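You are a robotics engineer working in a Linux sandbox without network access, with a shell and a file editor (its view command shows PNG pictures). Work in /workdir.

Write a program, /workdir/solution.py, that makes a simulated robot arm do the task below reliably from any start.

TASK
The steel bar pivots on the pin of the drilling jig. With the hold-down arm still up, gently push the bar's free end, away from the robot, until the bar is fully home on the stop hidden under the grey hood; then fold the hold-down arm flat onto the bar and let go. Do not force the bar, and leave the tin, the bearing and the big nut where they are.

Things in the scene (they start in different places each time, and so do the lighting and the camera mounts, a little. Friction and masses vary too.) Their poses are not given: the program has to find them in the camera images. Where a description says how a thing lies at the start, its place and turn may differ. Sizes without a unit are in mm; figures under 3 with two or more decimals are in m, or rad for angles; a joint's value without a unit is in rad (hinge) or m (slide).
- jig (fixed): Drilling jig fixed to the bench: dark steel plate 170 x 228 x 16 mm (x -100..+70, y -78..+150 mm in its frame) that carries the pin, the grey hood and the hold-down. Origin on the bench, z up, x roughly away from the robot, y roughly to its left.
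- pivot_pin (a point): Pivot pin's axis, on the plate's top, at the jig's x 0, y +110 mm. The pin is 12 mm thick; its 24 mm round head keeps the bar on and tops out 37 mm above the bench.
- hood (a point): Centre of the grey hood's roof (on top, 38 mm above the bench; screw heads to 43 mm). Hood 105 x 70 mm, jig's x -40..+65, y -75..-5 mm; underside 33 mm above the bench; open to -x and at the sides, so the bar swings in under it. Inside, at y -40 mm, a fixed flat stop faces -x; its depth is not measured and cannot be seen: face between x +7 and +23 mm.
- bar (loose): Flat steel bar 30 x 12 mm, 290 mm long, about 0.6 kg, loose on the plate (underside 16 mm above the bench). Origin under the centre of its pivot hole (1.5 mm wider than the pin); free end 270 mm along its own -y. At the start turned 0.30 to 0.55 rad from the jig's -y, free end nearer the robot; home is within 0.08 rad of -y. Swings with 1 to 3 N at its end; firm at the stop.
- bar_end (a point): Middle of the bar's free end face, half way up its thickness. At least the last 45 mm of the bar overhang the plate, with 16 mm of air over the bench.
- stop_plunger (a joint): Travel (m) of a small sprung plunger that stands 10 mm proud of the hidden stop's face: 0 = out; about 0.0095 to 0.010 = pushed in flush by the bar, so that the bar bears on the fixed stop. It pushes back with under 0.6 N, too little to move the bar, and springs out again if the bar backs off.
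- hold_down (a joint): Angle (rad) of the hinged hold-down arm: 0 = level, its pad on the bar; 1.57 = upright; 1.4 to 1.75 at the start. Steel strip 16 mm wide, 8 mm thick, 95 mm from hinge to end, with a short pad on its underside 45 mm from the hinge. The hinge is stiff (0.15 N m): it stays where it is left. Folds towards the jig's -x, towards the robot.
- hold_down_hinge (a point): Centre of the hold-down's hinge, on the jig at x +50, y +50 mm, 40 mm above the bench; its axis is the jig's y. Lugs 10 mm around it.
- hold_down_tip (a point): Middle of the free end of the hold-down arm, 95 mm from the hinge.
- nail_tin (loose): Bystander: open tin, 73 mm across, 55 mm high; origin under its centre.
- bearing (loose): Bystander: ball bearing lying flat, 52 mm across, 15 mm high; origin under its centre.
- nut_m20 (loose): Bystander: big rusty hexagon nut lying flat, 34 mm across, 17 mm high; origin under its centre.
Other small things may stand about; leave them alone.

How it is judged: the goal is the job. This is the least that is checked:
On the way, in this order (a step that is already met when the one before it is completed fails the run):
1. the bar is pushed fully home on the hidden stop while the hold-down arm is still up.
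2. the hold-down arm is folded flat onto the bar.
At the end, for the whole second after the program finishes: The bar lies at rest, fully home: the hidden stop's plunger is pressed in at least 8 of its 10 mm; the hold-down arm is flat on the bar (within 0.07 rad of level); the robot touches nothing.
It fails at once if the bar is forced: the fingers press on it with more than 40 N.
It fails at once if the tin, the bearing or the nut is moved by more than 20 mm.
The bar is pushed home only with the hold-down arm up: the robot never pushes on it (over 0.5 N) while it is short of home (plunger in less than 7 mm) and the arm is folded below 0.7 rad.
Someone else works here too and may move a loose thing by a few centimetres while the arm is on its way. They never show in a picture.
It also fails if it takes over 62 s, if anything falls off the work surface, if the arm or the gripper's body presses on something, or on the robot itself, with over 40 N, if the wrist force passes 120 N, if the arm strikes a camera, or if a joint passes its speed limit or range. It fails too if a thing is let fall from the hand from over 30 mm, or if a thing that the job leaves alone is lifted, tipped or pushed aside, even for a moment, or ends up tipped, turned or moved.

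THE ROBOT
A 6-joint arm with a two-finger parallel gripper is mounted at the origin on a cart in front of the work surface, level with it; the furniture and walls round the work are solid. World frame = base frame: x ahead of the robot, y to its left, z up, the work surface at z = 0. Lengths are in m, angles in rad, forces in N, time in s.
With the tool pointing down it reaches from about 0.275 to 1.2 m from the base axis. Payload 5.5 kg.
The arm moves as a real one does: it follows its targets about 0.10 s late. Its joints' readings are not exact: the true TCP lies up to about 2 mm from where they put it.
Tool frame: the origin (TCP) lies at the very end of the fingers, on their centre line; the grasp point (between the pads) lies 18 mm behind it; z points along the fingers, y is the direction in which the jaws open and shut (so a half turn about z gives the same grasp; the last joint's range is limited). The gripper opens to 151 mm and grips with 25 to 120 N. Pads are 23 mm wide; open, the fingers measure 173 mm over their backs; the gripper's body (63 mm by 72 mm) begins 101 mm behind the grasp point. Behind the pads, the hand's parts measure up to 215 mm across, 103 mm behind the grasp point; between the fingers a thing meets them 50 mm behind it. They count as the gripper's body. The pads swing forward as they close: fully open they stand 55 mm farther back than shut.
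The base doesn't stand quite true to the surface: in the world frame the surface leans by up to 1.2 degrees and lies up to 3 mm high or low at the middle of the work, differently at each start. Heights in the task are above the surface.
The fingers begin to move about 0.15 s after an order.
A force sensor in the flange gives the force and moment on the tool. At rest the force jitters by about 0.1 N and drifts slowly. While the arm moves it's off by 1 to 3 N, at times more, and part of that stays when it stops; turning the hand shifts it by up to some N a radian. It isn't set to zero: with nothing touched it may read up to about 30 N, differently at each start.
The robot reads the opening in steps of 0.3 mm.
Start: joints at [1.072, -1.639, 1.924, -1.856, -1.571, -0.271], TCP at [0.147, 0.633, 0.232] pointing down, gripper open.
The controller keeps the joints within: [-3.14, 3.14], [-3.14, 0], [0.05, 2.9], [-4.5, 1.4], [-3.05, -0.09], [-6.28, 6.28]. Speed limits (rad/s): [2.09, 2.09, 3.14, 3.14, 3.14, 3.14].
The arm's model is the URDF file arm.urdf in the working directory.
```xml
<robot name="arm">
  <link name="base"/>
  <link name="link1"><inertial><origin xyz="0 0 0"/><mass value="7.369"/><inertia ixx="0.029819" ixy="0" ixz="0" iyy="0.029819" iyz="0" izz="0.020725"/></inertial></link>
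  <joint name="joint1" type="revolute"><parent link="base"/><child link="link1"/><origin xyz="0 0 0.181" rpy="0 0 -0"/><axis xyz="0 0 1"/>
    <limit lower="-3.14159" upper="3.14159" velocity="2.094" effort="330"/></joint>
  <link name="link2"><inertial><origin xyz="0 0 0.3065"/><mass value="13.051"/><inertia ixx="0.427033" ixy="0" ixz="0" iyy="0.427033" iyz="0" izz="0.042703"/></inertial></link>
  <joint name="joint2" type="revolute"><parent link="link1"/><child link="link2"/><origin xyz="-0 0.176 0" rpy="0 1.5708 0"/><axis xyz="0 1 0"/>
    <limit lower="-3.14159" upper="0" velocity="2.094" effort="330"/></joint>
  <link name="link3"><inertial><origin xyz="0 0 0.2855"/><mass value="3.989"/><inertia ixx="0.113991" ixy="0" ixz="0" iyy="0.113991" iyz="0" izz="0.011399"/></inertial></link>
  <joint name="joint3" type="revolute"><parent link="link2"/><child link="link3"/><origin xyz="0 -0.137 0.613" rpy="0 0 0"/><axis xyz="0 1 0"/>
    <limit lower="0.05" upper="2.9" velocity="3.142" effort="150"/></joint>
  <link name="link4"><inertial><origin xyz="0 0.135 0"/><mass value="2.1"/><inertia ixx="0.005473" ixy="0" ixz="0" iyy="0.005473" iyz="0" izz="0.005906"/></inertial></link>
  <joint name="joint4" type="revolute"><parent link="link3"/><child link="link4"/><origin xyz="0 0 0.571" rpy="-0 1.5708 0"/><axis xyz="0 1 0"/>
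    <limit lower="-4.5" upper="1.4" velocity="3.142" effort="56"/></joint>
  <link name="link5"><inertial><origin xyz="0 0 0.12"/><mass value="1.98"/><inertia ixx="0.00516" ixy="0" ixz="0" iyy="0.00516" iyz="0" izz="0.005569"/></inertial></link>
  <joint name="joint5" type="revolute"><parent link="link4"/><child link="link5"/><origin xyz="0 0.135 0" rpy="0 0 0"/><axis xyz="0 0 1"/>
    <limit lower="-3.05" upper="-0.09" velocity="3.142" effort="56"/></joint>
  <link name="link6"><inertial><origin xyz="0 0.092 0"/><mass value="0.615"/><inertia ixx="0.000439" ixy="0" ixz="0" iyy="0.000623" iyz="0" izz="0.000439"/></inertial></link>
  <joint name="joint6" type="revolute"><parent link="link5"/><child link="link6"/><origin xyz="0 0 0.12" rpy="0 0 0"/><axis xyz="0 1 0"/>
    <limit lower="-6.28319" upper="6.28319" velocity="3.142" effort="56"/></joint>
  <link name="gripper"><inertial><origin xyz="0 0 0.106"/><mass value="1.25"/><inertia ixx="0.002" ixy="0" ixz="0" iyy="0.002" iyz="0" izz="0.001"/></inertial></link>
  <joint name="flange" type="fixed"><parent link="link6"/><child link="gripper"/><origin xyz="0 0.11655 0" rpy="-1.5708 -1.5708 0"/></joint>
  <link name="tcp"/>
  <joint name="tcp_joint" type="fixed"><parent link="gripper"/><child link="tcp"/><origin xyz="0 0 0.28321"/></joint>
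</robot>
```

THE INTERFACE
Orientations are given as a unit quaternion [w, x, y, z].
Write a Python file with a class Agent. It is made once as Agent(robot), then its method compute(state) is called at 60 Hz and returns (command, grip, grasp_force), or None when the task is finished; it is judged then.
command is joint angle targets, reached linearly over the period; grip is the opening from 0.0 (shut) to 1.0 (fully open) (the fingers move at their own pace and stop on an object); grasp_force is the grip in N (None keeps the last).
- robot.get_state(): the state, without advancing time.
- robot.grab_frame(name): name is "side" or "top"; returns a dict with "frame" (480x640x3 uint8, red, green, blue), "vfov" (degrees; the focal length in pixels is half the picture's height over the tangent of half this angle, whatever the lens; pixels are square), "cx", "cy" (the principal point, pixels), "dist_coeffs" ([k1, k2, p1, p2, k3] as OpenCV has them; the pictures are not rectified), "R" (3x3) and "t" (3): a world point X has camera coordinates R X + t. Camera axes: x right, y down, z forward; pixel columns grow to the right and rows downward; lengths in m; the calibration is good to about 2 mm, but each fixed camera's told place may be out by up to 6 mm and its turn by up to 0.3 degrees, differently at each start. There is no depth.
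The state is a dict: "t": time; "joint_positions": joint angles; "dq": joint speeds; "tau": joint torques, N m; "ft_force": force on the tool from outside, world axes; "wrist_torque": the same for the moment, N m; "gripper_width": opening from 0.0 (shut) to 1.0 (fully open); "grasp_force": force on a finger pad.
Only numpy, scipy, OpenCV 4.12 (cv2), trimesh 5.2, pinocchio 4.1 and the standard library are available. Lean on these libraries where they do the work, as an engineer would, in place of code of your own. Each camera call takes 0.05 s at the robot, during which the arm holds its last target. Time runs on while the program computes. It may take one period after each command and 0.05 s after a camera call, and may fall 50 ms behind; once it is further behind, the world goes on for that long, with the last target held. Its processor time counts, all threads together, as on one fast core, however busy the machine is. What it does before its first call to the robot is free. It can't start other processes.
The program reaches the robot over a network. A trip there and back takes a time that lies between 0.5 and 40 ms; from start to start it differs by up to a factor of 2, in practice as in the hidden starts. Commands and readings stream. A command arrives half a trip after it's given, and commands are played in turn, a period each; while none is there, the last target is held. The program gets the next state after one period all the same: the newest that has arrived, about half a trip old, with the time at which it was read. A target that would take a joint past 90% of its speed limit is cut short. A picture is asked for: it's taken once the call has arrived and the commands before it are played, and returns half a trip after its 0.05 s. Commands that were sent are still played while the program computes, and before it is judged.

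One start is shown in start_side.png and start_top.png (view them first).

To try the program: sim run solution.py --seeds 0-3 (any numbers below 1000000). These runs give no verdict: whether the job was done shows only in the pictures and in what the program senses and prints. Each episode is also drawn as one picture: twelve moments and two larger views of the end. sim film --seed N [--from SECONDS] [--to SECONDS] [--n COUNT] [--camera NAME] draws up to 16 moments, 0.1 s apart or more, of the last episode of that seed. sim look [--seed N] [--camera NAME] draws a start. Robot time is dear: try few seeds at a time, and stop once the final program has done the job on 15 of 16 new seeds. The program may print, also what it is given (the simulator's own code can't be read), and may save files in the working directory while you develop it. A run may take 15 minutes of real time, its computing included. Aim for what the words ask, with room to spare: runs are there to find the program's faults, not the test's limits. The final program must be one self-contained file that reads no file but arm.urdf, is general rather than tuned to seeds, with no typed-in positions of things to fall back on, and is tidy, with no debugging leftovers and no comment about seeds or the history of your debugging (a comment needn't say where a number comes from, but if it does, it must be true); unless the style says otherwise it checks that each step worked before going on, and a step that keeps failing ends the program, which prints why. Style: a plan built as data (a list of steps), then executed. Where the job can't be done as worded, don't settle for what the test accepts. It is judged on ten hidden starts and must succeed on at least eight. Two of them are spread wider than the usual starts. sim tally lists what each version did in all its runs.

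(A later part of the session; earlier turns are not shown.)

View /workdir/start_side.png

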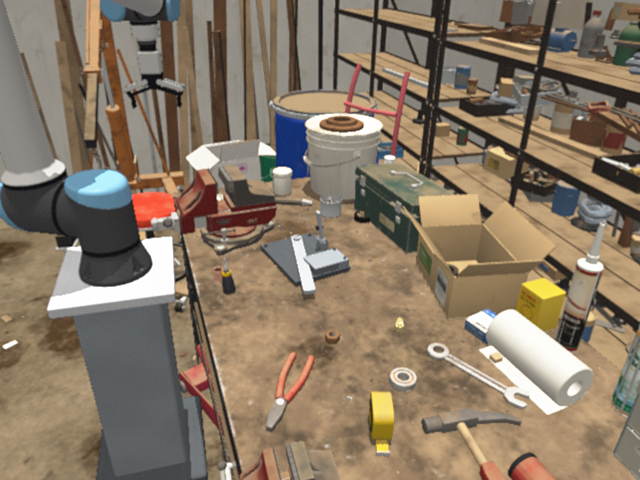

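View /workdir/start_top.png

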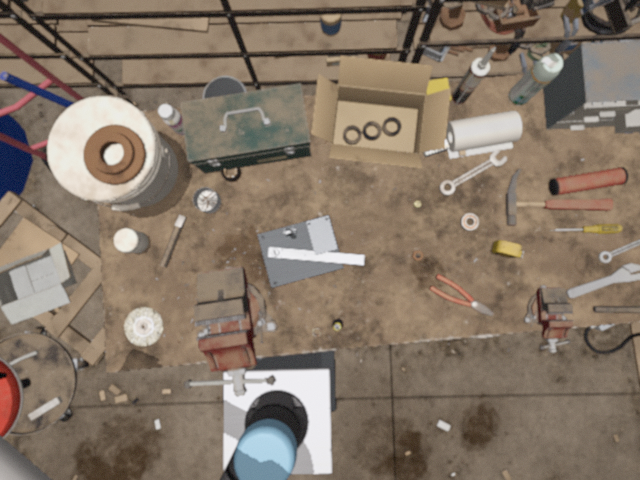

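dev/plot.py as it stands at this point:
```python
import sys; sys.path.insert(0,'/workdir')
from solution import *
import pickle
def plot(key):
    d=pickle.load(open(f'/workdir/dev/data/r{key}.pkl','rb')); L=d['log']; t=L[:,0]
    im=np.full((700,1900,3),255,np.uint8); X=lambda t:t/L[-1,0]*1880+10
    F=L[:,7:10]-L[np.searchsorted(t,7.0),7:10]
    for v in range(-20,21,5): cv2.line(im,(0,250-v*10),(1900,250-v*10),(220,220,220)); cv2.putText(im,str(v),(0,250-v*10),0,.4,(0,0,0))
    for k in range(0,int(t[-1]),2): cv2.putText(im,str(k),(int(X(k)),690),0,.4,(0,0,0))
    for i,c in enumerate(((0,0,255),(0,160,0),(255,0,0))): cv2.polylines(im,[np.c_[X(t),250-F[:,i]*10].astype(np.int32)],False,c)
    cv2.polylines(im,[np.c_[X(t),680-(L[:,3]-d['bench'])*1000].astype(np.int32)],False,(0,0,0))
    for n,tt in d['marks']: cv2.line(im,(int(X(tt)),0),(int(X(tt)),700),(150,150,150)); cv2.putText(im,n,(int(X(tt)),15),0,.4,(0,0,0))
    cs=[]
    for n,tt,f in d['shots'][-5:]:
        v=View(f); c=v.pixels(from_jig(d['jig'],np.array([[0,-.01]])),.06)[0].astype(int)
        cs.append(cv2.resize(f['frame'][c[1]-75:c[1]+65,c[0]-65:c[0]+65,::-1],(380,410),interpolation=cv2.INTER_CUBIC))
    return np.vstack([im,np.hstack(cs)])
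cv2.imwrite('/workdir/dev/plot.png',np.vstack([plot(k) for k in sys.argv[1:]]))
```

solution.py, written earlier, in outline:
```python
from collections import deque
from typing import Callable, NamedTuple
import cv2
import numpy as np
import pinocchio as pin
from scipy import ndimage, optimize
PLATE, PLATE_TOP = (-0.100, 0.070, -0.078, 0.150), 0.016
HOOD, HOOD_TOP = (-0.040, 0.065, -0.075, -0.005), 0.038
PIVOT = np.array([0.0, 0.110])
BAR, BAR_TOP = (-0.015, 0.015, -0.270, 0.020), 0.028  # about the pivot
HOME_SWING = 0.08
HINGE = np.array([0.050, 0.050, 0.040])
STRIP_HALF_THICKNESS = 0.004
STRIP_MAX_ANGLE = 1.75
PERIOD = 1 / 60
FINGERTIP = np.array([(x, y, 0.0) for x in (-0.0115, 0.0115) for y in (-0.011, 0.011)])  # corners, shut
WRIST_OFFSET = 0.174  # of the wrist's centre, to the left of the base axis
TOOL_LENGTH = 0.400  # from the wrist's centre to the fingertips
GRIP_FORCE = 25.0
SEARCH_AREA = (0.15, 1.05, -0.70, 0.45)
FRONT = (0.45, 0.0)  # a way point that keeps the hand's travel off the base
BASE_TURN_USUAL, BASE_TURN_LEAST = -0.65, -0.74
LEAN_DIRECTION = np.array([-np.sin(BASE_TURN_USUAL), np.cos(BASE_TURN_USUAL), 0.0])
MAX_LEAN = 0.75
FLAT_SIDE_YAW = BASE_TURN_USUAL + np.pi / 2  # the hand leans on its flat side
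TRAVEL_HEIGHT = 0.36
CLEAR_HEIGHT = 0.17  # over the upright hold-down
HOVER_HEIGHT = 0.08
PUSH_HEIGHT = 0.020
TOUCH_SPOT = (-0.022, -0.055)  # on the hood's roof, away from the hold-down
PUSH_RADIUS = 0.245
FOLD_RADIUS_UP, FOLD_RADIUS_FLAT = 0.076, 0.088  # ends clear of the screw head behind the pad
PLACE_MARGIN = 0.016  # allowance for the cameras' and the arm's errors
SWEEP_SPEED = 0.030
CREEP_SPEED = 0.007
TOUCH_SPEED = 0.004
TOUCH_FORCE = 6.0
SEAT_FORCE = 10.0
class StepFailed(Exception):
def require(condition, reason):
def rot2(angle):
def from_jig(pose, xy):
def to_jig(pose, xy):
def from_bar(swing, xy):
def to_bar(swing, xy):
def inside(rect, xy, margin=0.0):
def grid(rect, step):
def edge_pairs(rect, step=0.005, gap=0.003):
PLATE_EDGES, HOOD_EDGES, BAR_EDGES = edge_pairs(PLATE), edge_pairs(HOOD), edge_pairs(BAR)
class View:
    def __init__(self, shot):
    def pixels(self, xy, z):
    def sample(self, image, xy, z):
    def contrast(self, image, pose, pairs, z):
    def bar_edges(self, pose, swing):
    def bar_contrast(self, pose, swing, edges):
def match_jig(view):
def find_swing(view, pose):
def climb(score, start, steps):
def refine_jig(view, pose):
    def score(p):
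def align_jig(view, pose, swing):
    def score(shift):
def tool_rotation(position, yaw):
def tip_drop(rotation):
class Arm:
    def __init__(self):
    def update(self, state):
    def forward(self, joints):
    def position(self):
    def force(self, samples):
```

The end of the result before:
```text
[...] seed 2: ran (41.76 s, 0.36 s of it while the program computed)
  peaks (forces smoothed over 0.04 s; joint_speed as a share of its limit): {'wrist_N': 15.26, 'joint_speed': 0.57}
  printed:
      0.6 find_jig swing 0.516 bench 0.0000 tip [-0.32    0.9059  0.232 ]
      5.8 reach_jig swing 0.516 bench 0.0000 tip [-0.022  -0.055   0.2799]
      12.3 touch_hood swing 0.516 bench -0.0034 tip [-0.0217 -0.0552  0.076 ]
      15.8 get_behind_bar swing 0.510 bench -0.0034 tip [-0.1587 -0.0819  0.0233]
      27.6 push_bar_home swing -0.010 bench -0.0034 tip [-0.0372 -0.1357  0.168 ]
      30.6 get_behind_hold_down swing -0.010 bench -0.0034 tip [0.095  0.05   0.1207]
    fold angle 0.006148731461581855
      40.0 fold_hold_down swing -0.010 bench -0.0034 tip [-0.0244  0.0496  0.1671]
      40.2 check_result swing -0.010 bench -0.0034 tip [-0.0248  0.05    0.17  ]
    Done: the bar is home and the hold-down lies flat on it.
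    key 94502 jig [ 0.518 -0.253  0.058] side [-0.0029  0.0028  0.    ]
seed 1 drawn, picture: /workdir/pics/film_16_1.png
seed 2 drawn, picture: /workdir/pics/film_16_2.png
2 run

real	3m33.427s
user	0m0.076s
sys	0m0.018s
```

```bash
cd /workdir; python3 dev/plot.py 94502; cat > dev/t4.py <<'E'
import sys; sys.path.insert(0,'/workdir')
from solution import *
import pickle
rows=[]
for k in sys.argv[1:]:
    d=pickle.load(open(f'dev/data/r{k}.pkl','rb')); S=d['shots']; r=[]
    for (n,t,f) in (S[0],S[-1],S[1],S[-2]):
        v=View(f); g=grid((-.2,.1,-.26,.04),.00065)[::-1,::-1].copy()
        im=cv2.remap(f['frame'][...,::-1],v.pixels(from_jig(d['jig'] if n=='top' else d['side'],g),.017).astype(np.float32),None,cv2.INTER_CUBIC)
        im[::77,::7]=255; im[::7,::77]=255; r.append(im)
    rows.append(np.hstack(r))
cv2.imwrite('dev/top.png',np.vstack(rows))
E
python3 dev/t4.py 94502 10618
```

View /workdir/dev/plot.png

View /workdir/dev/top.png

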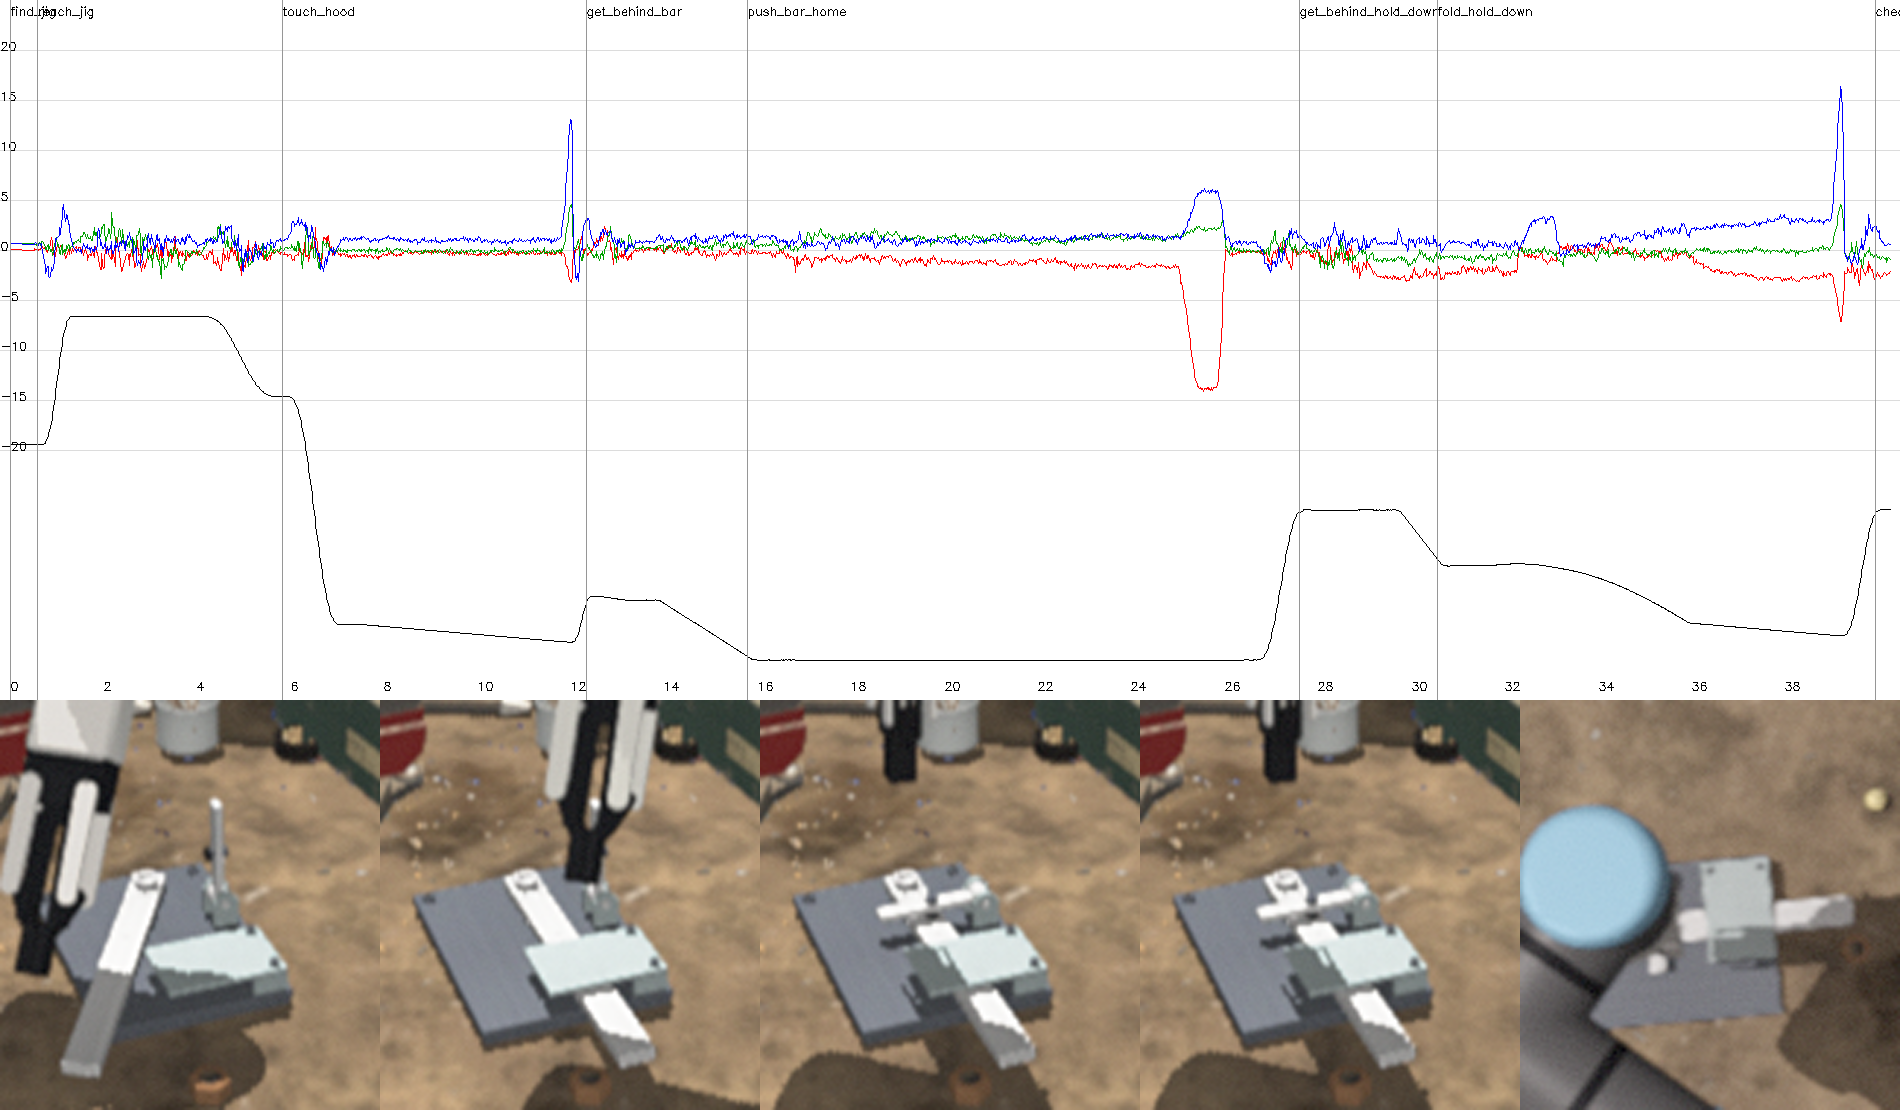

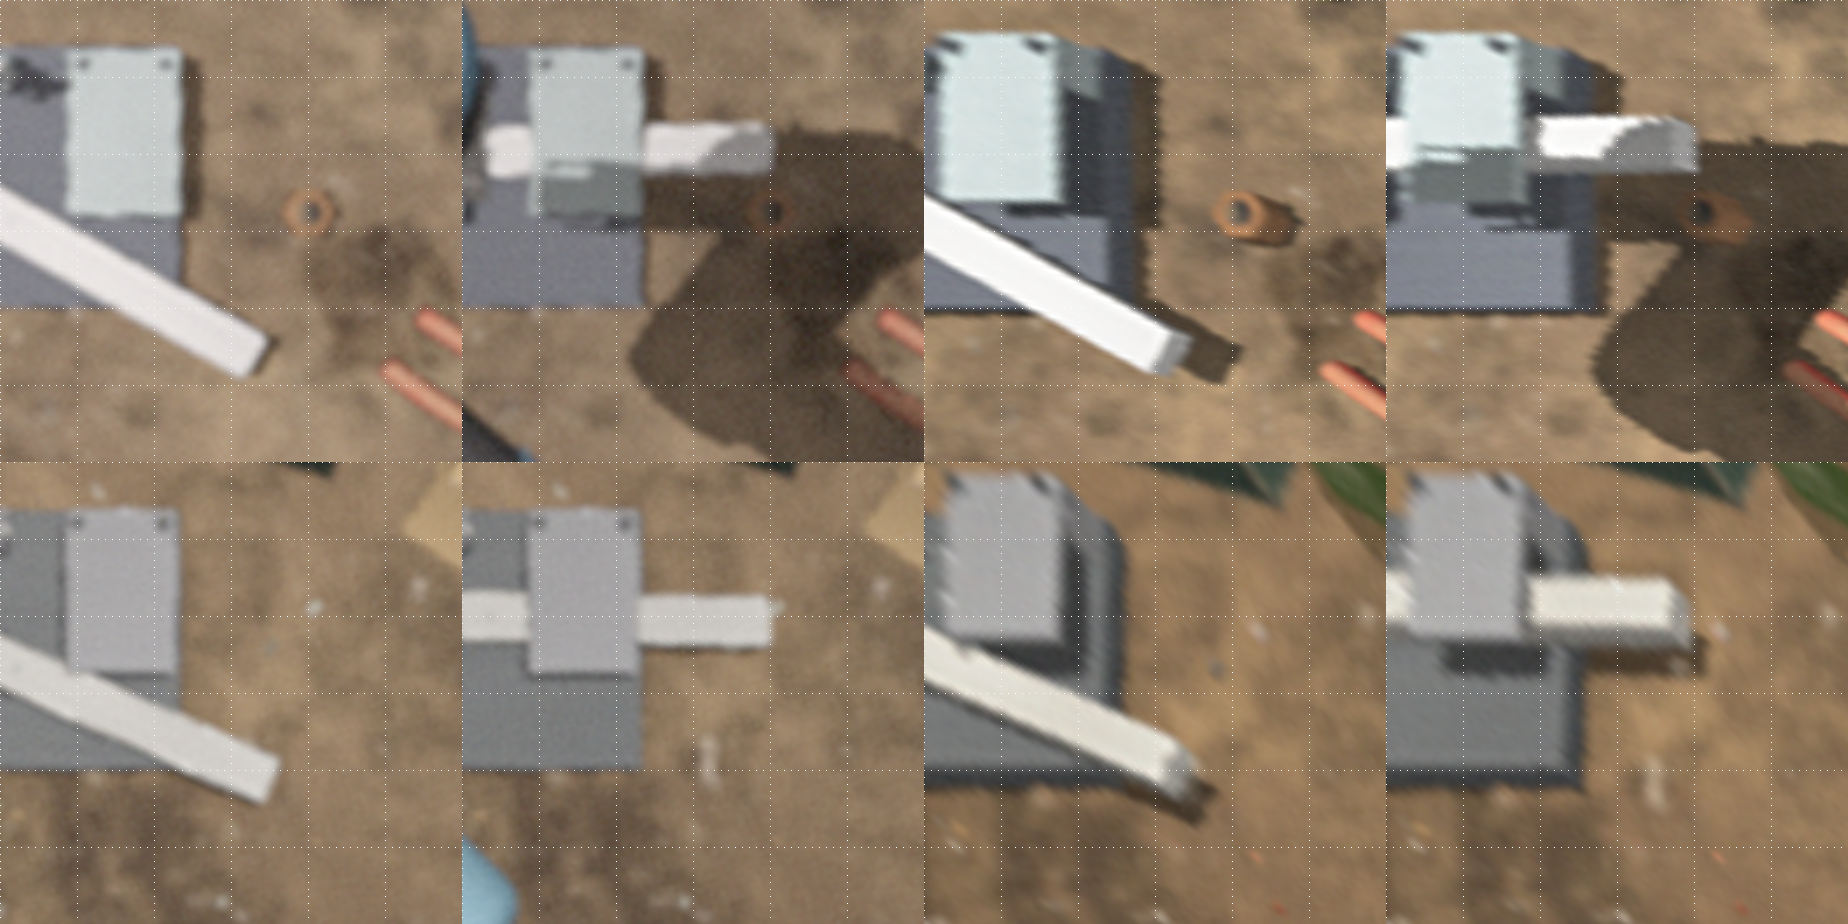

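```bash
cd /workdir; cat > dev/t5.py <<'E'
import sys; sys.path.insert(0,'/workdir')
from solution import *
import pickle,glob
ims=[]
for f in sorted(glob.glob('dev/data/c*.pkl')):
    d=pickle.load(open(f,'rb')); v=View(d['top'][0]); p,_=match_jig(v); j=Job(None,None); j.jig,sw=refine_jig(v,p)
    g=grid((.15,.85,-.65,.15),.0016)[::-1,::-1].copy()
    im=cv2.remap(d['top'][0]['frame'][...,::-1],v.pixels(g,.03).astype(np.float32),None,cv2.INTER_CUBIC)
    q=j.behind_bar(sw,.016); cv2.circle(im,(int((.15-q[1])/.0016),int((.85-q[0])/.0016)),10,(0,255,0))
    im[31::62,::5]=255; im[::5,31::62]=255
    ims.append(im)
cv2.imwrite('dev/top.png',np.vstack([np.hstack(ims[i:i+4]) for i in range(0,12,4)]))
E
python3 dev/t5.py
```

View /workdir/dev/top.png

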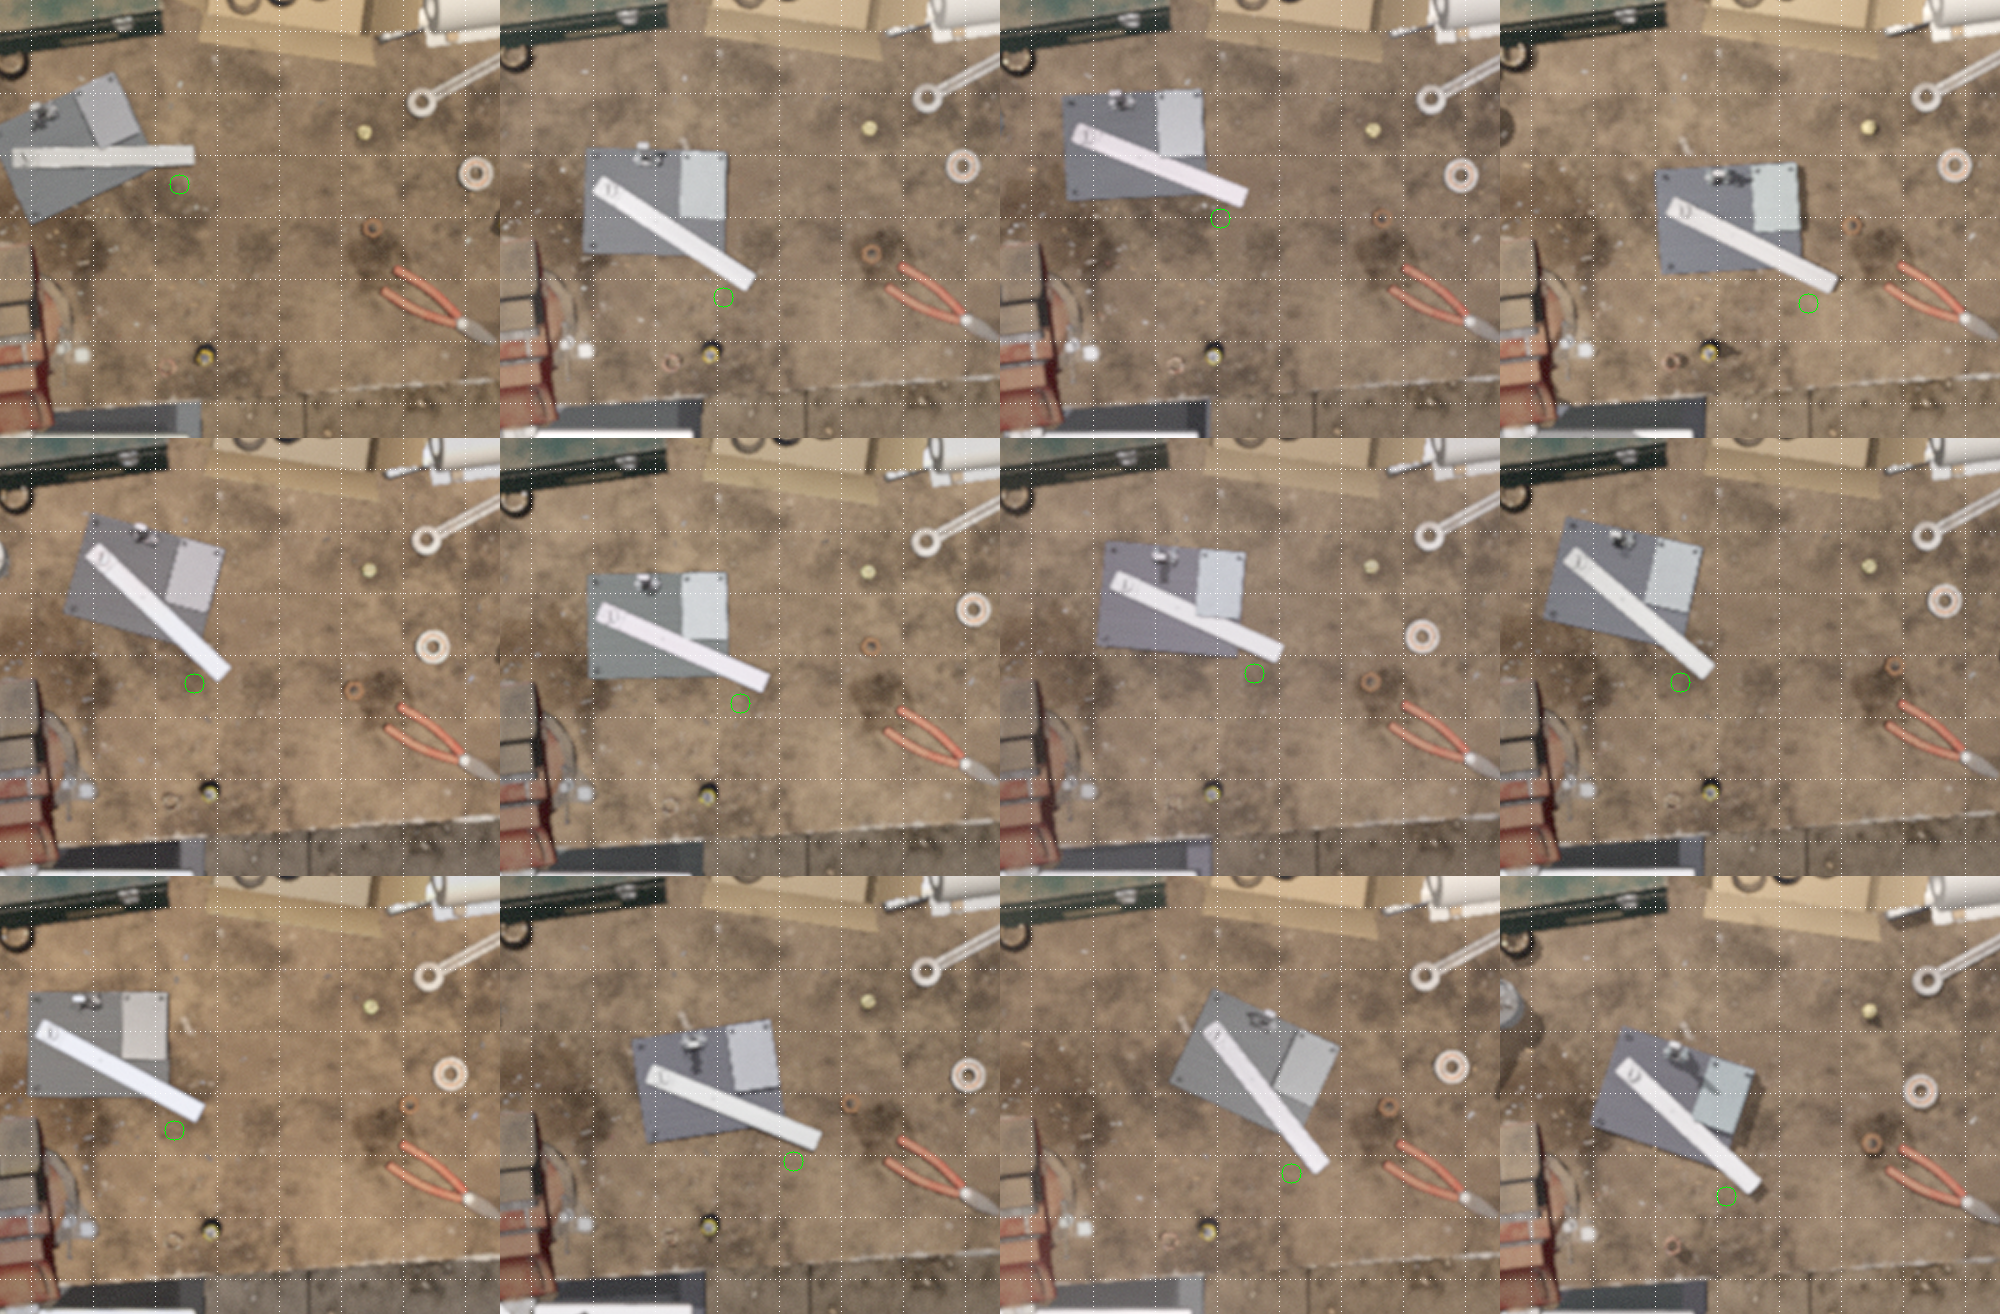

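```bash
cd /workdir; cat > dev/t6.py <<'E'
import pickle,cv2,numpy as np
d=pickle.load(open('dev/data/c03_94502.pkl','rb'))
a=cv2.resize(d['top'][0]['frame'][40:200,170:480,::-1],None,fx=5,fy=5,interpolation=cv2.INTER_CUBIC)
b=cv2.resize(d['side'][0]['frame'][150:330,290:600,::-1],None,fx=5,fy=5,interpolation=cv2.INTER_CUBIC)
cv2.imwrite('dev/top.png',np.vstack([a,b]))
E
python3 dev/t6.py
```

View /workdir/dev/top.png

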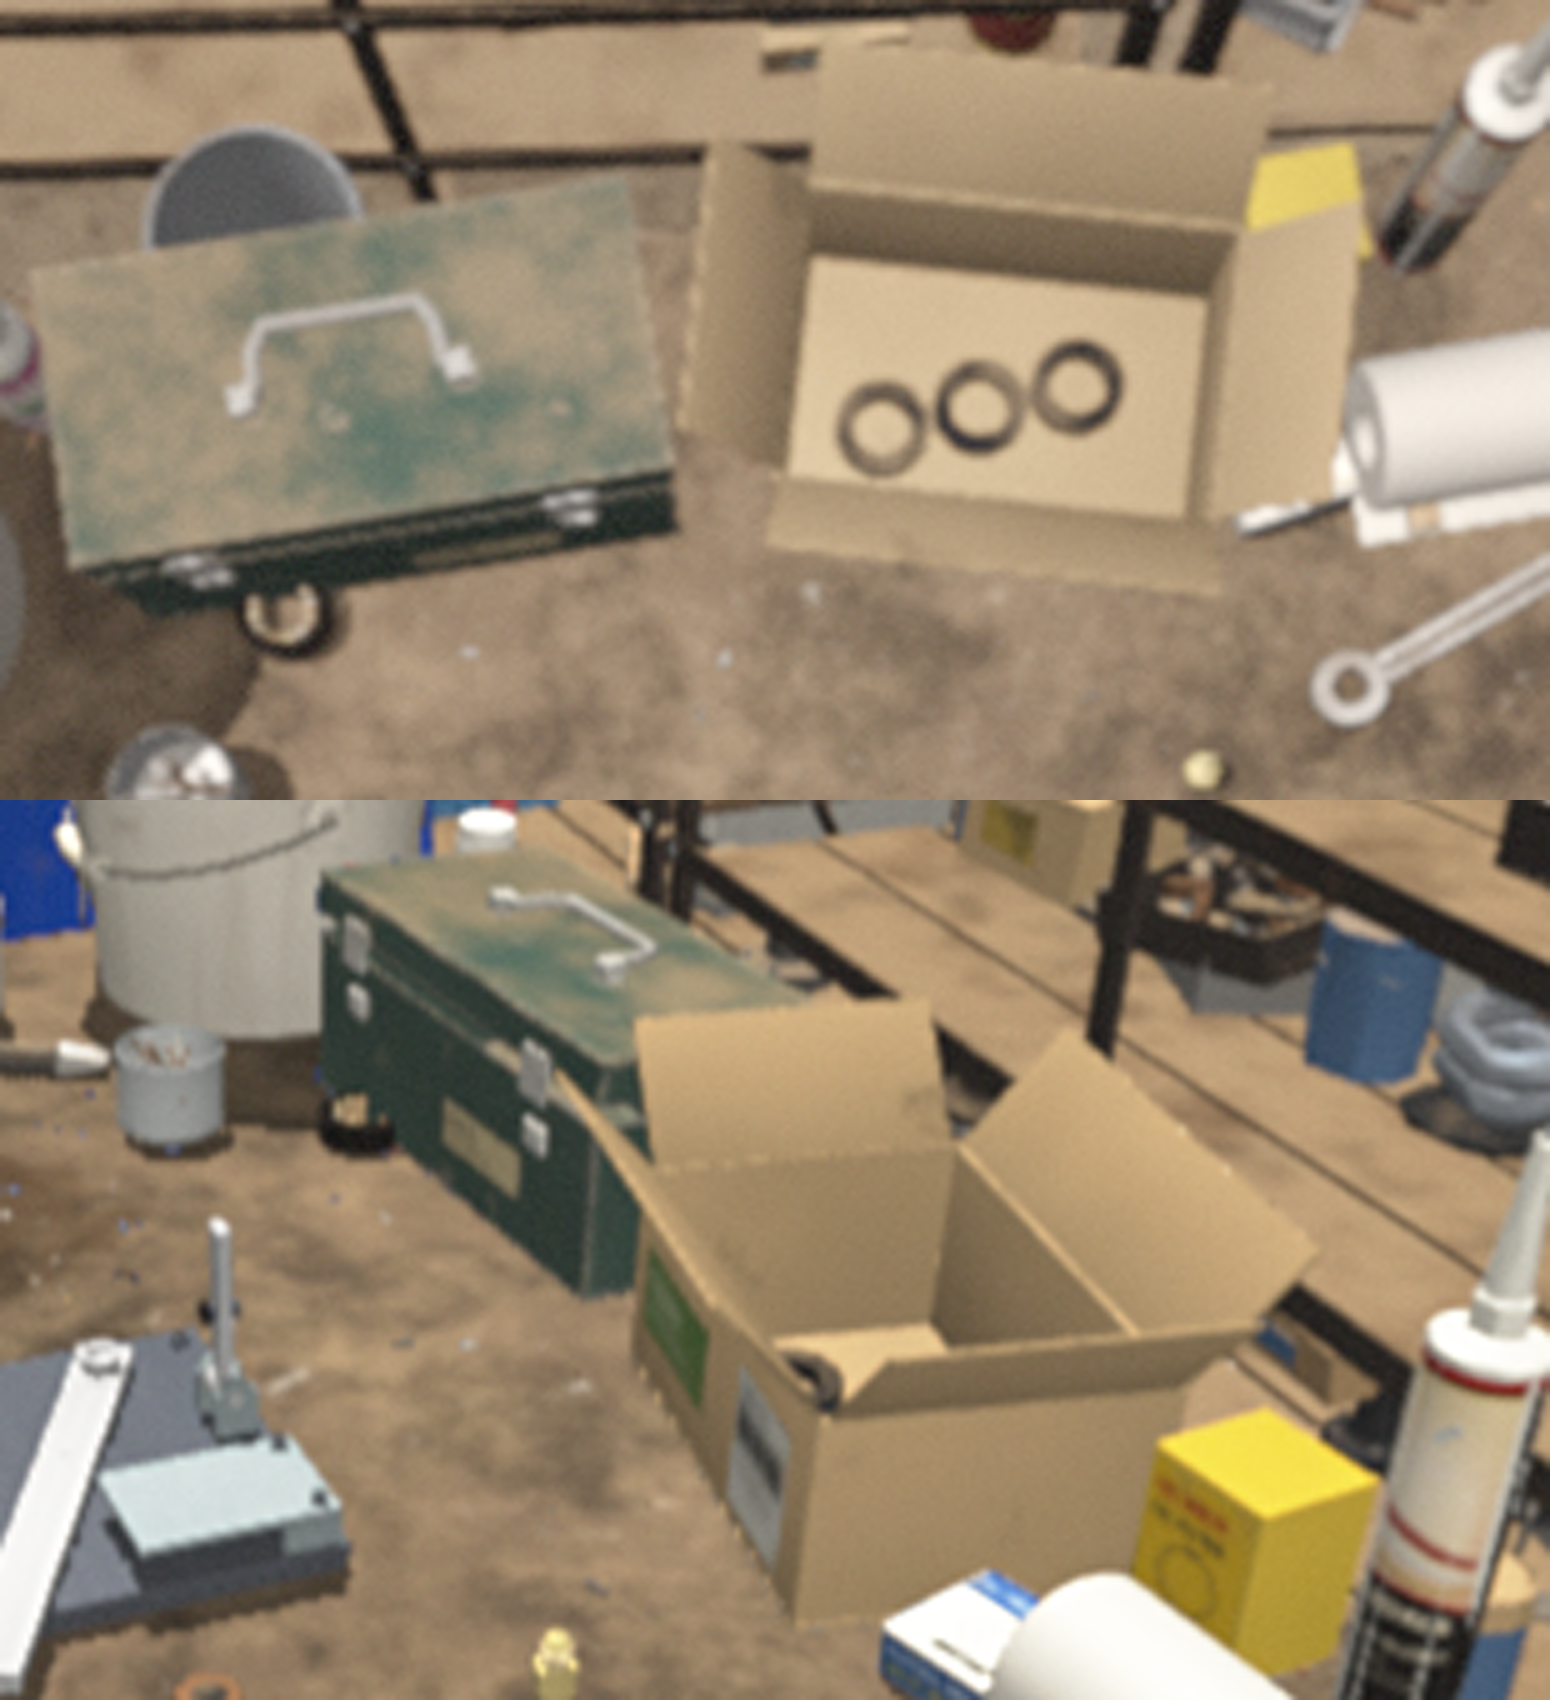

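```bash
cd /workdir; cat > dev/t7.py <<'E'
import sys; sys.path.insert(0,'/workdir')
from solution import *
import pickle
d=pickle.load(open('dev/data/c03_94502.pkl','rb'))
def tri(a,b):
    P=[];U=[]
    for n,u in (('top',np.array(a)/5+(170,40)),('side',(np.array(b)-(0,800))/5+(290,150))):
        v=View(d[n][0]); P.append(np.c_[d[n][0]['R'],d[n][0]['t']]); U.append(cv2.undistortPoints((u-.4).reshape(1,1,2),*v.camera[2:]).reshape(2,1))
    X=cv2.triangulatePoints(*P,*U)[:,0]; return (X[:3]/X[3]).round(3)
print('flap',tri((768,543),(553,1072)),tri((1220,595),(715,1305)))
print('toolbox',tri((72,568),(322,875)),tri((672,468),(603,1065)))
E
python3 dev/t7.py
```

```text
flap [ 0.754 -0.178  0.189] [ 0.719 -0.427  0.186]
toolbox [0.761 0.217 0.165] [ 0.807 -0.124  0.164]
```

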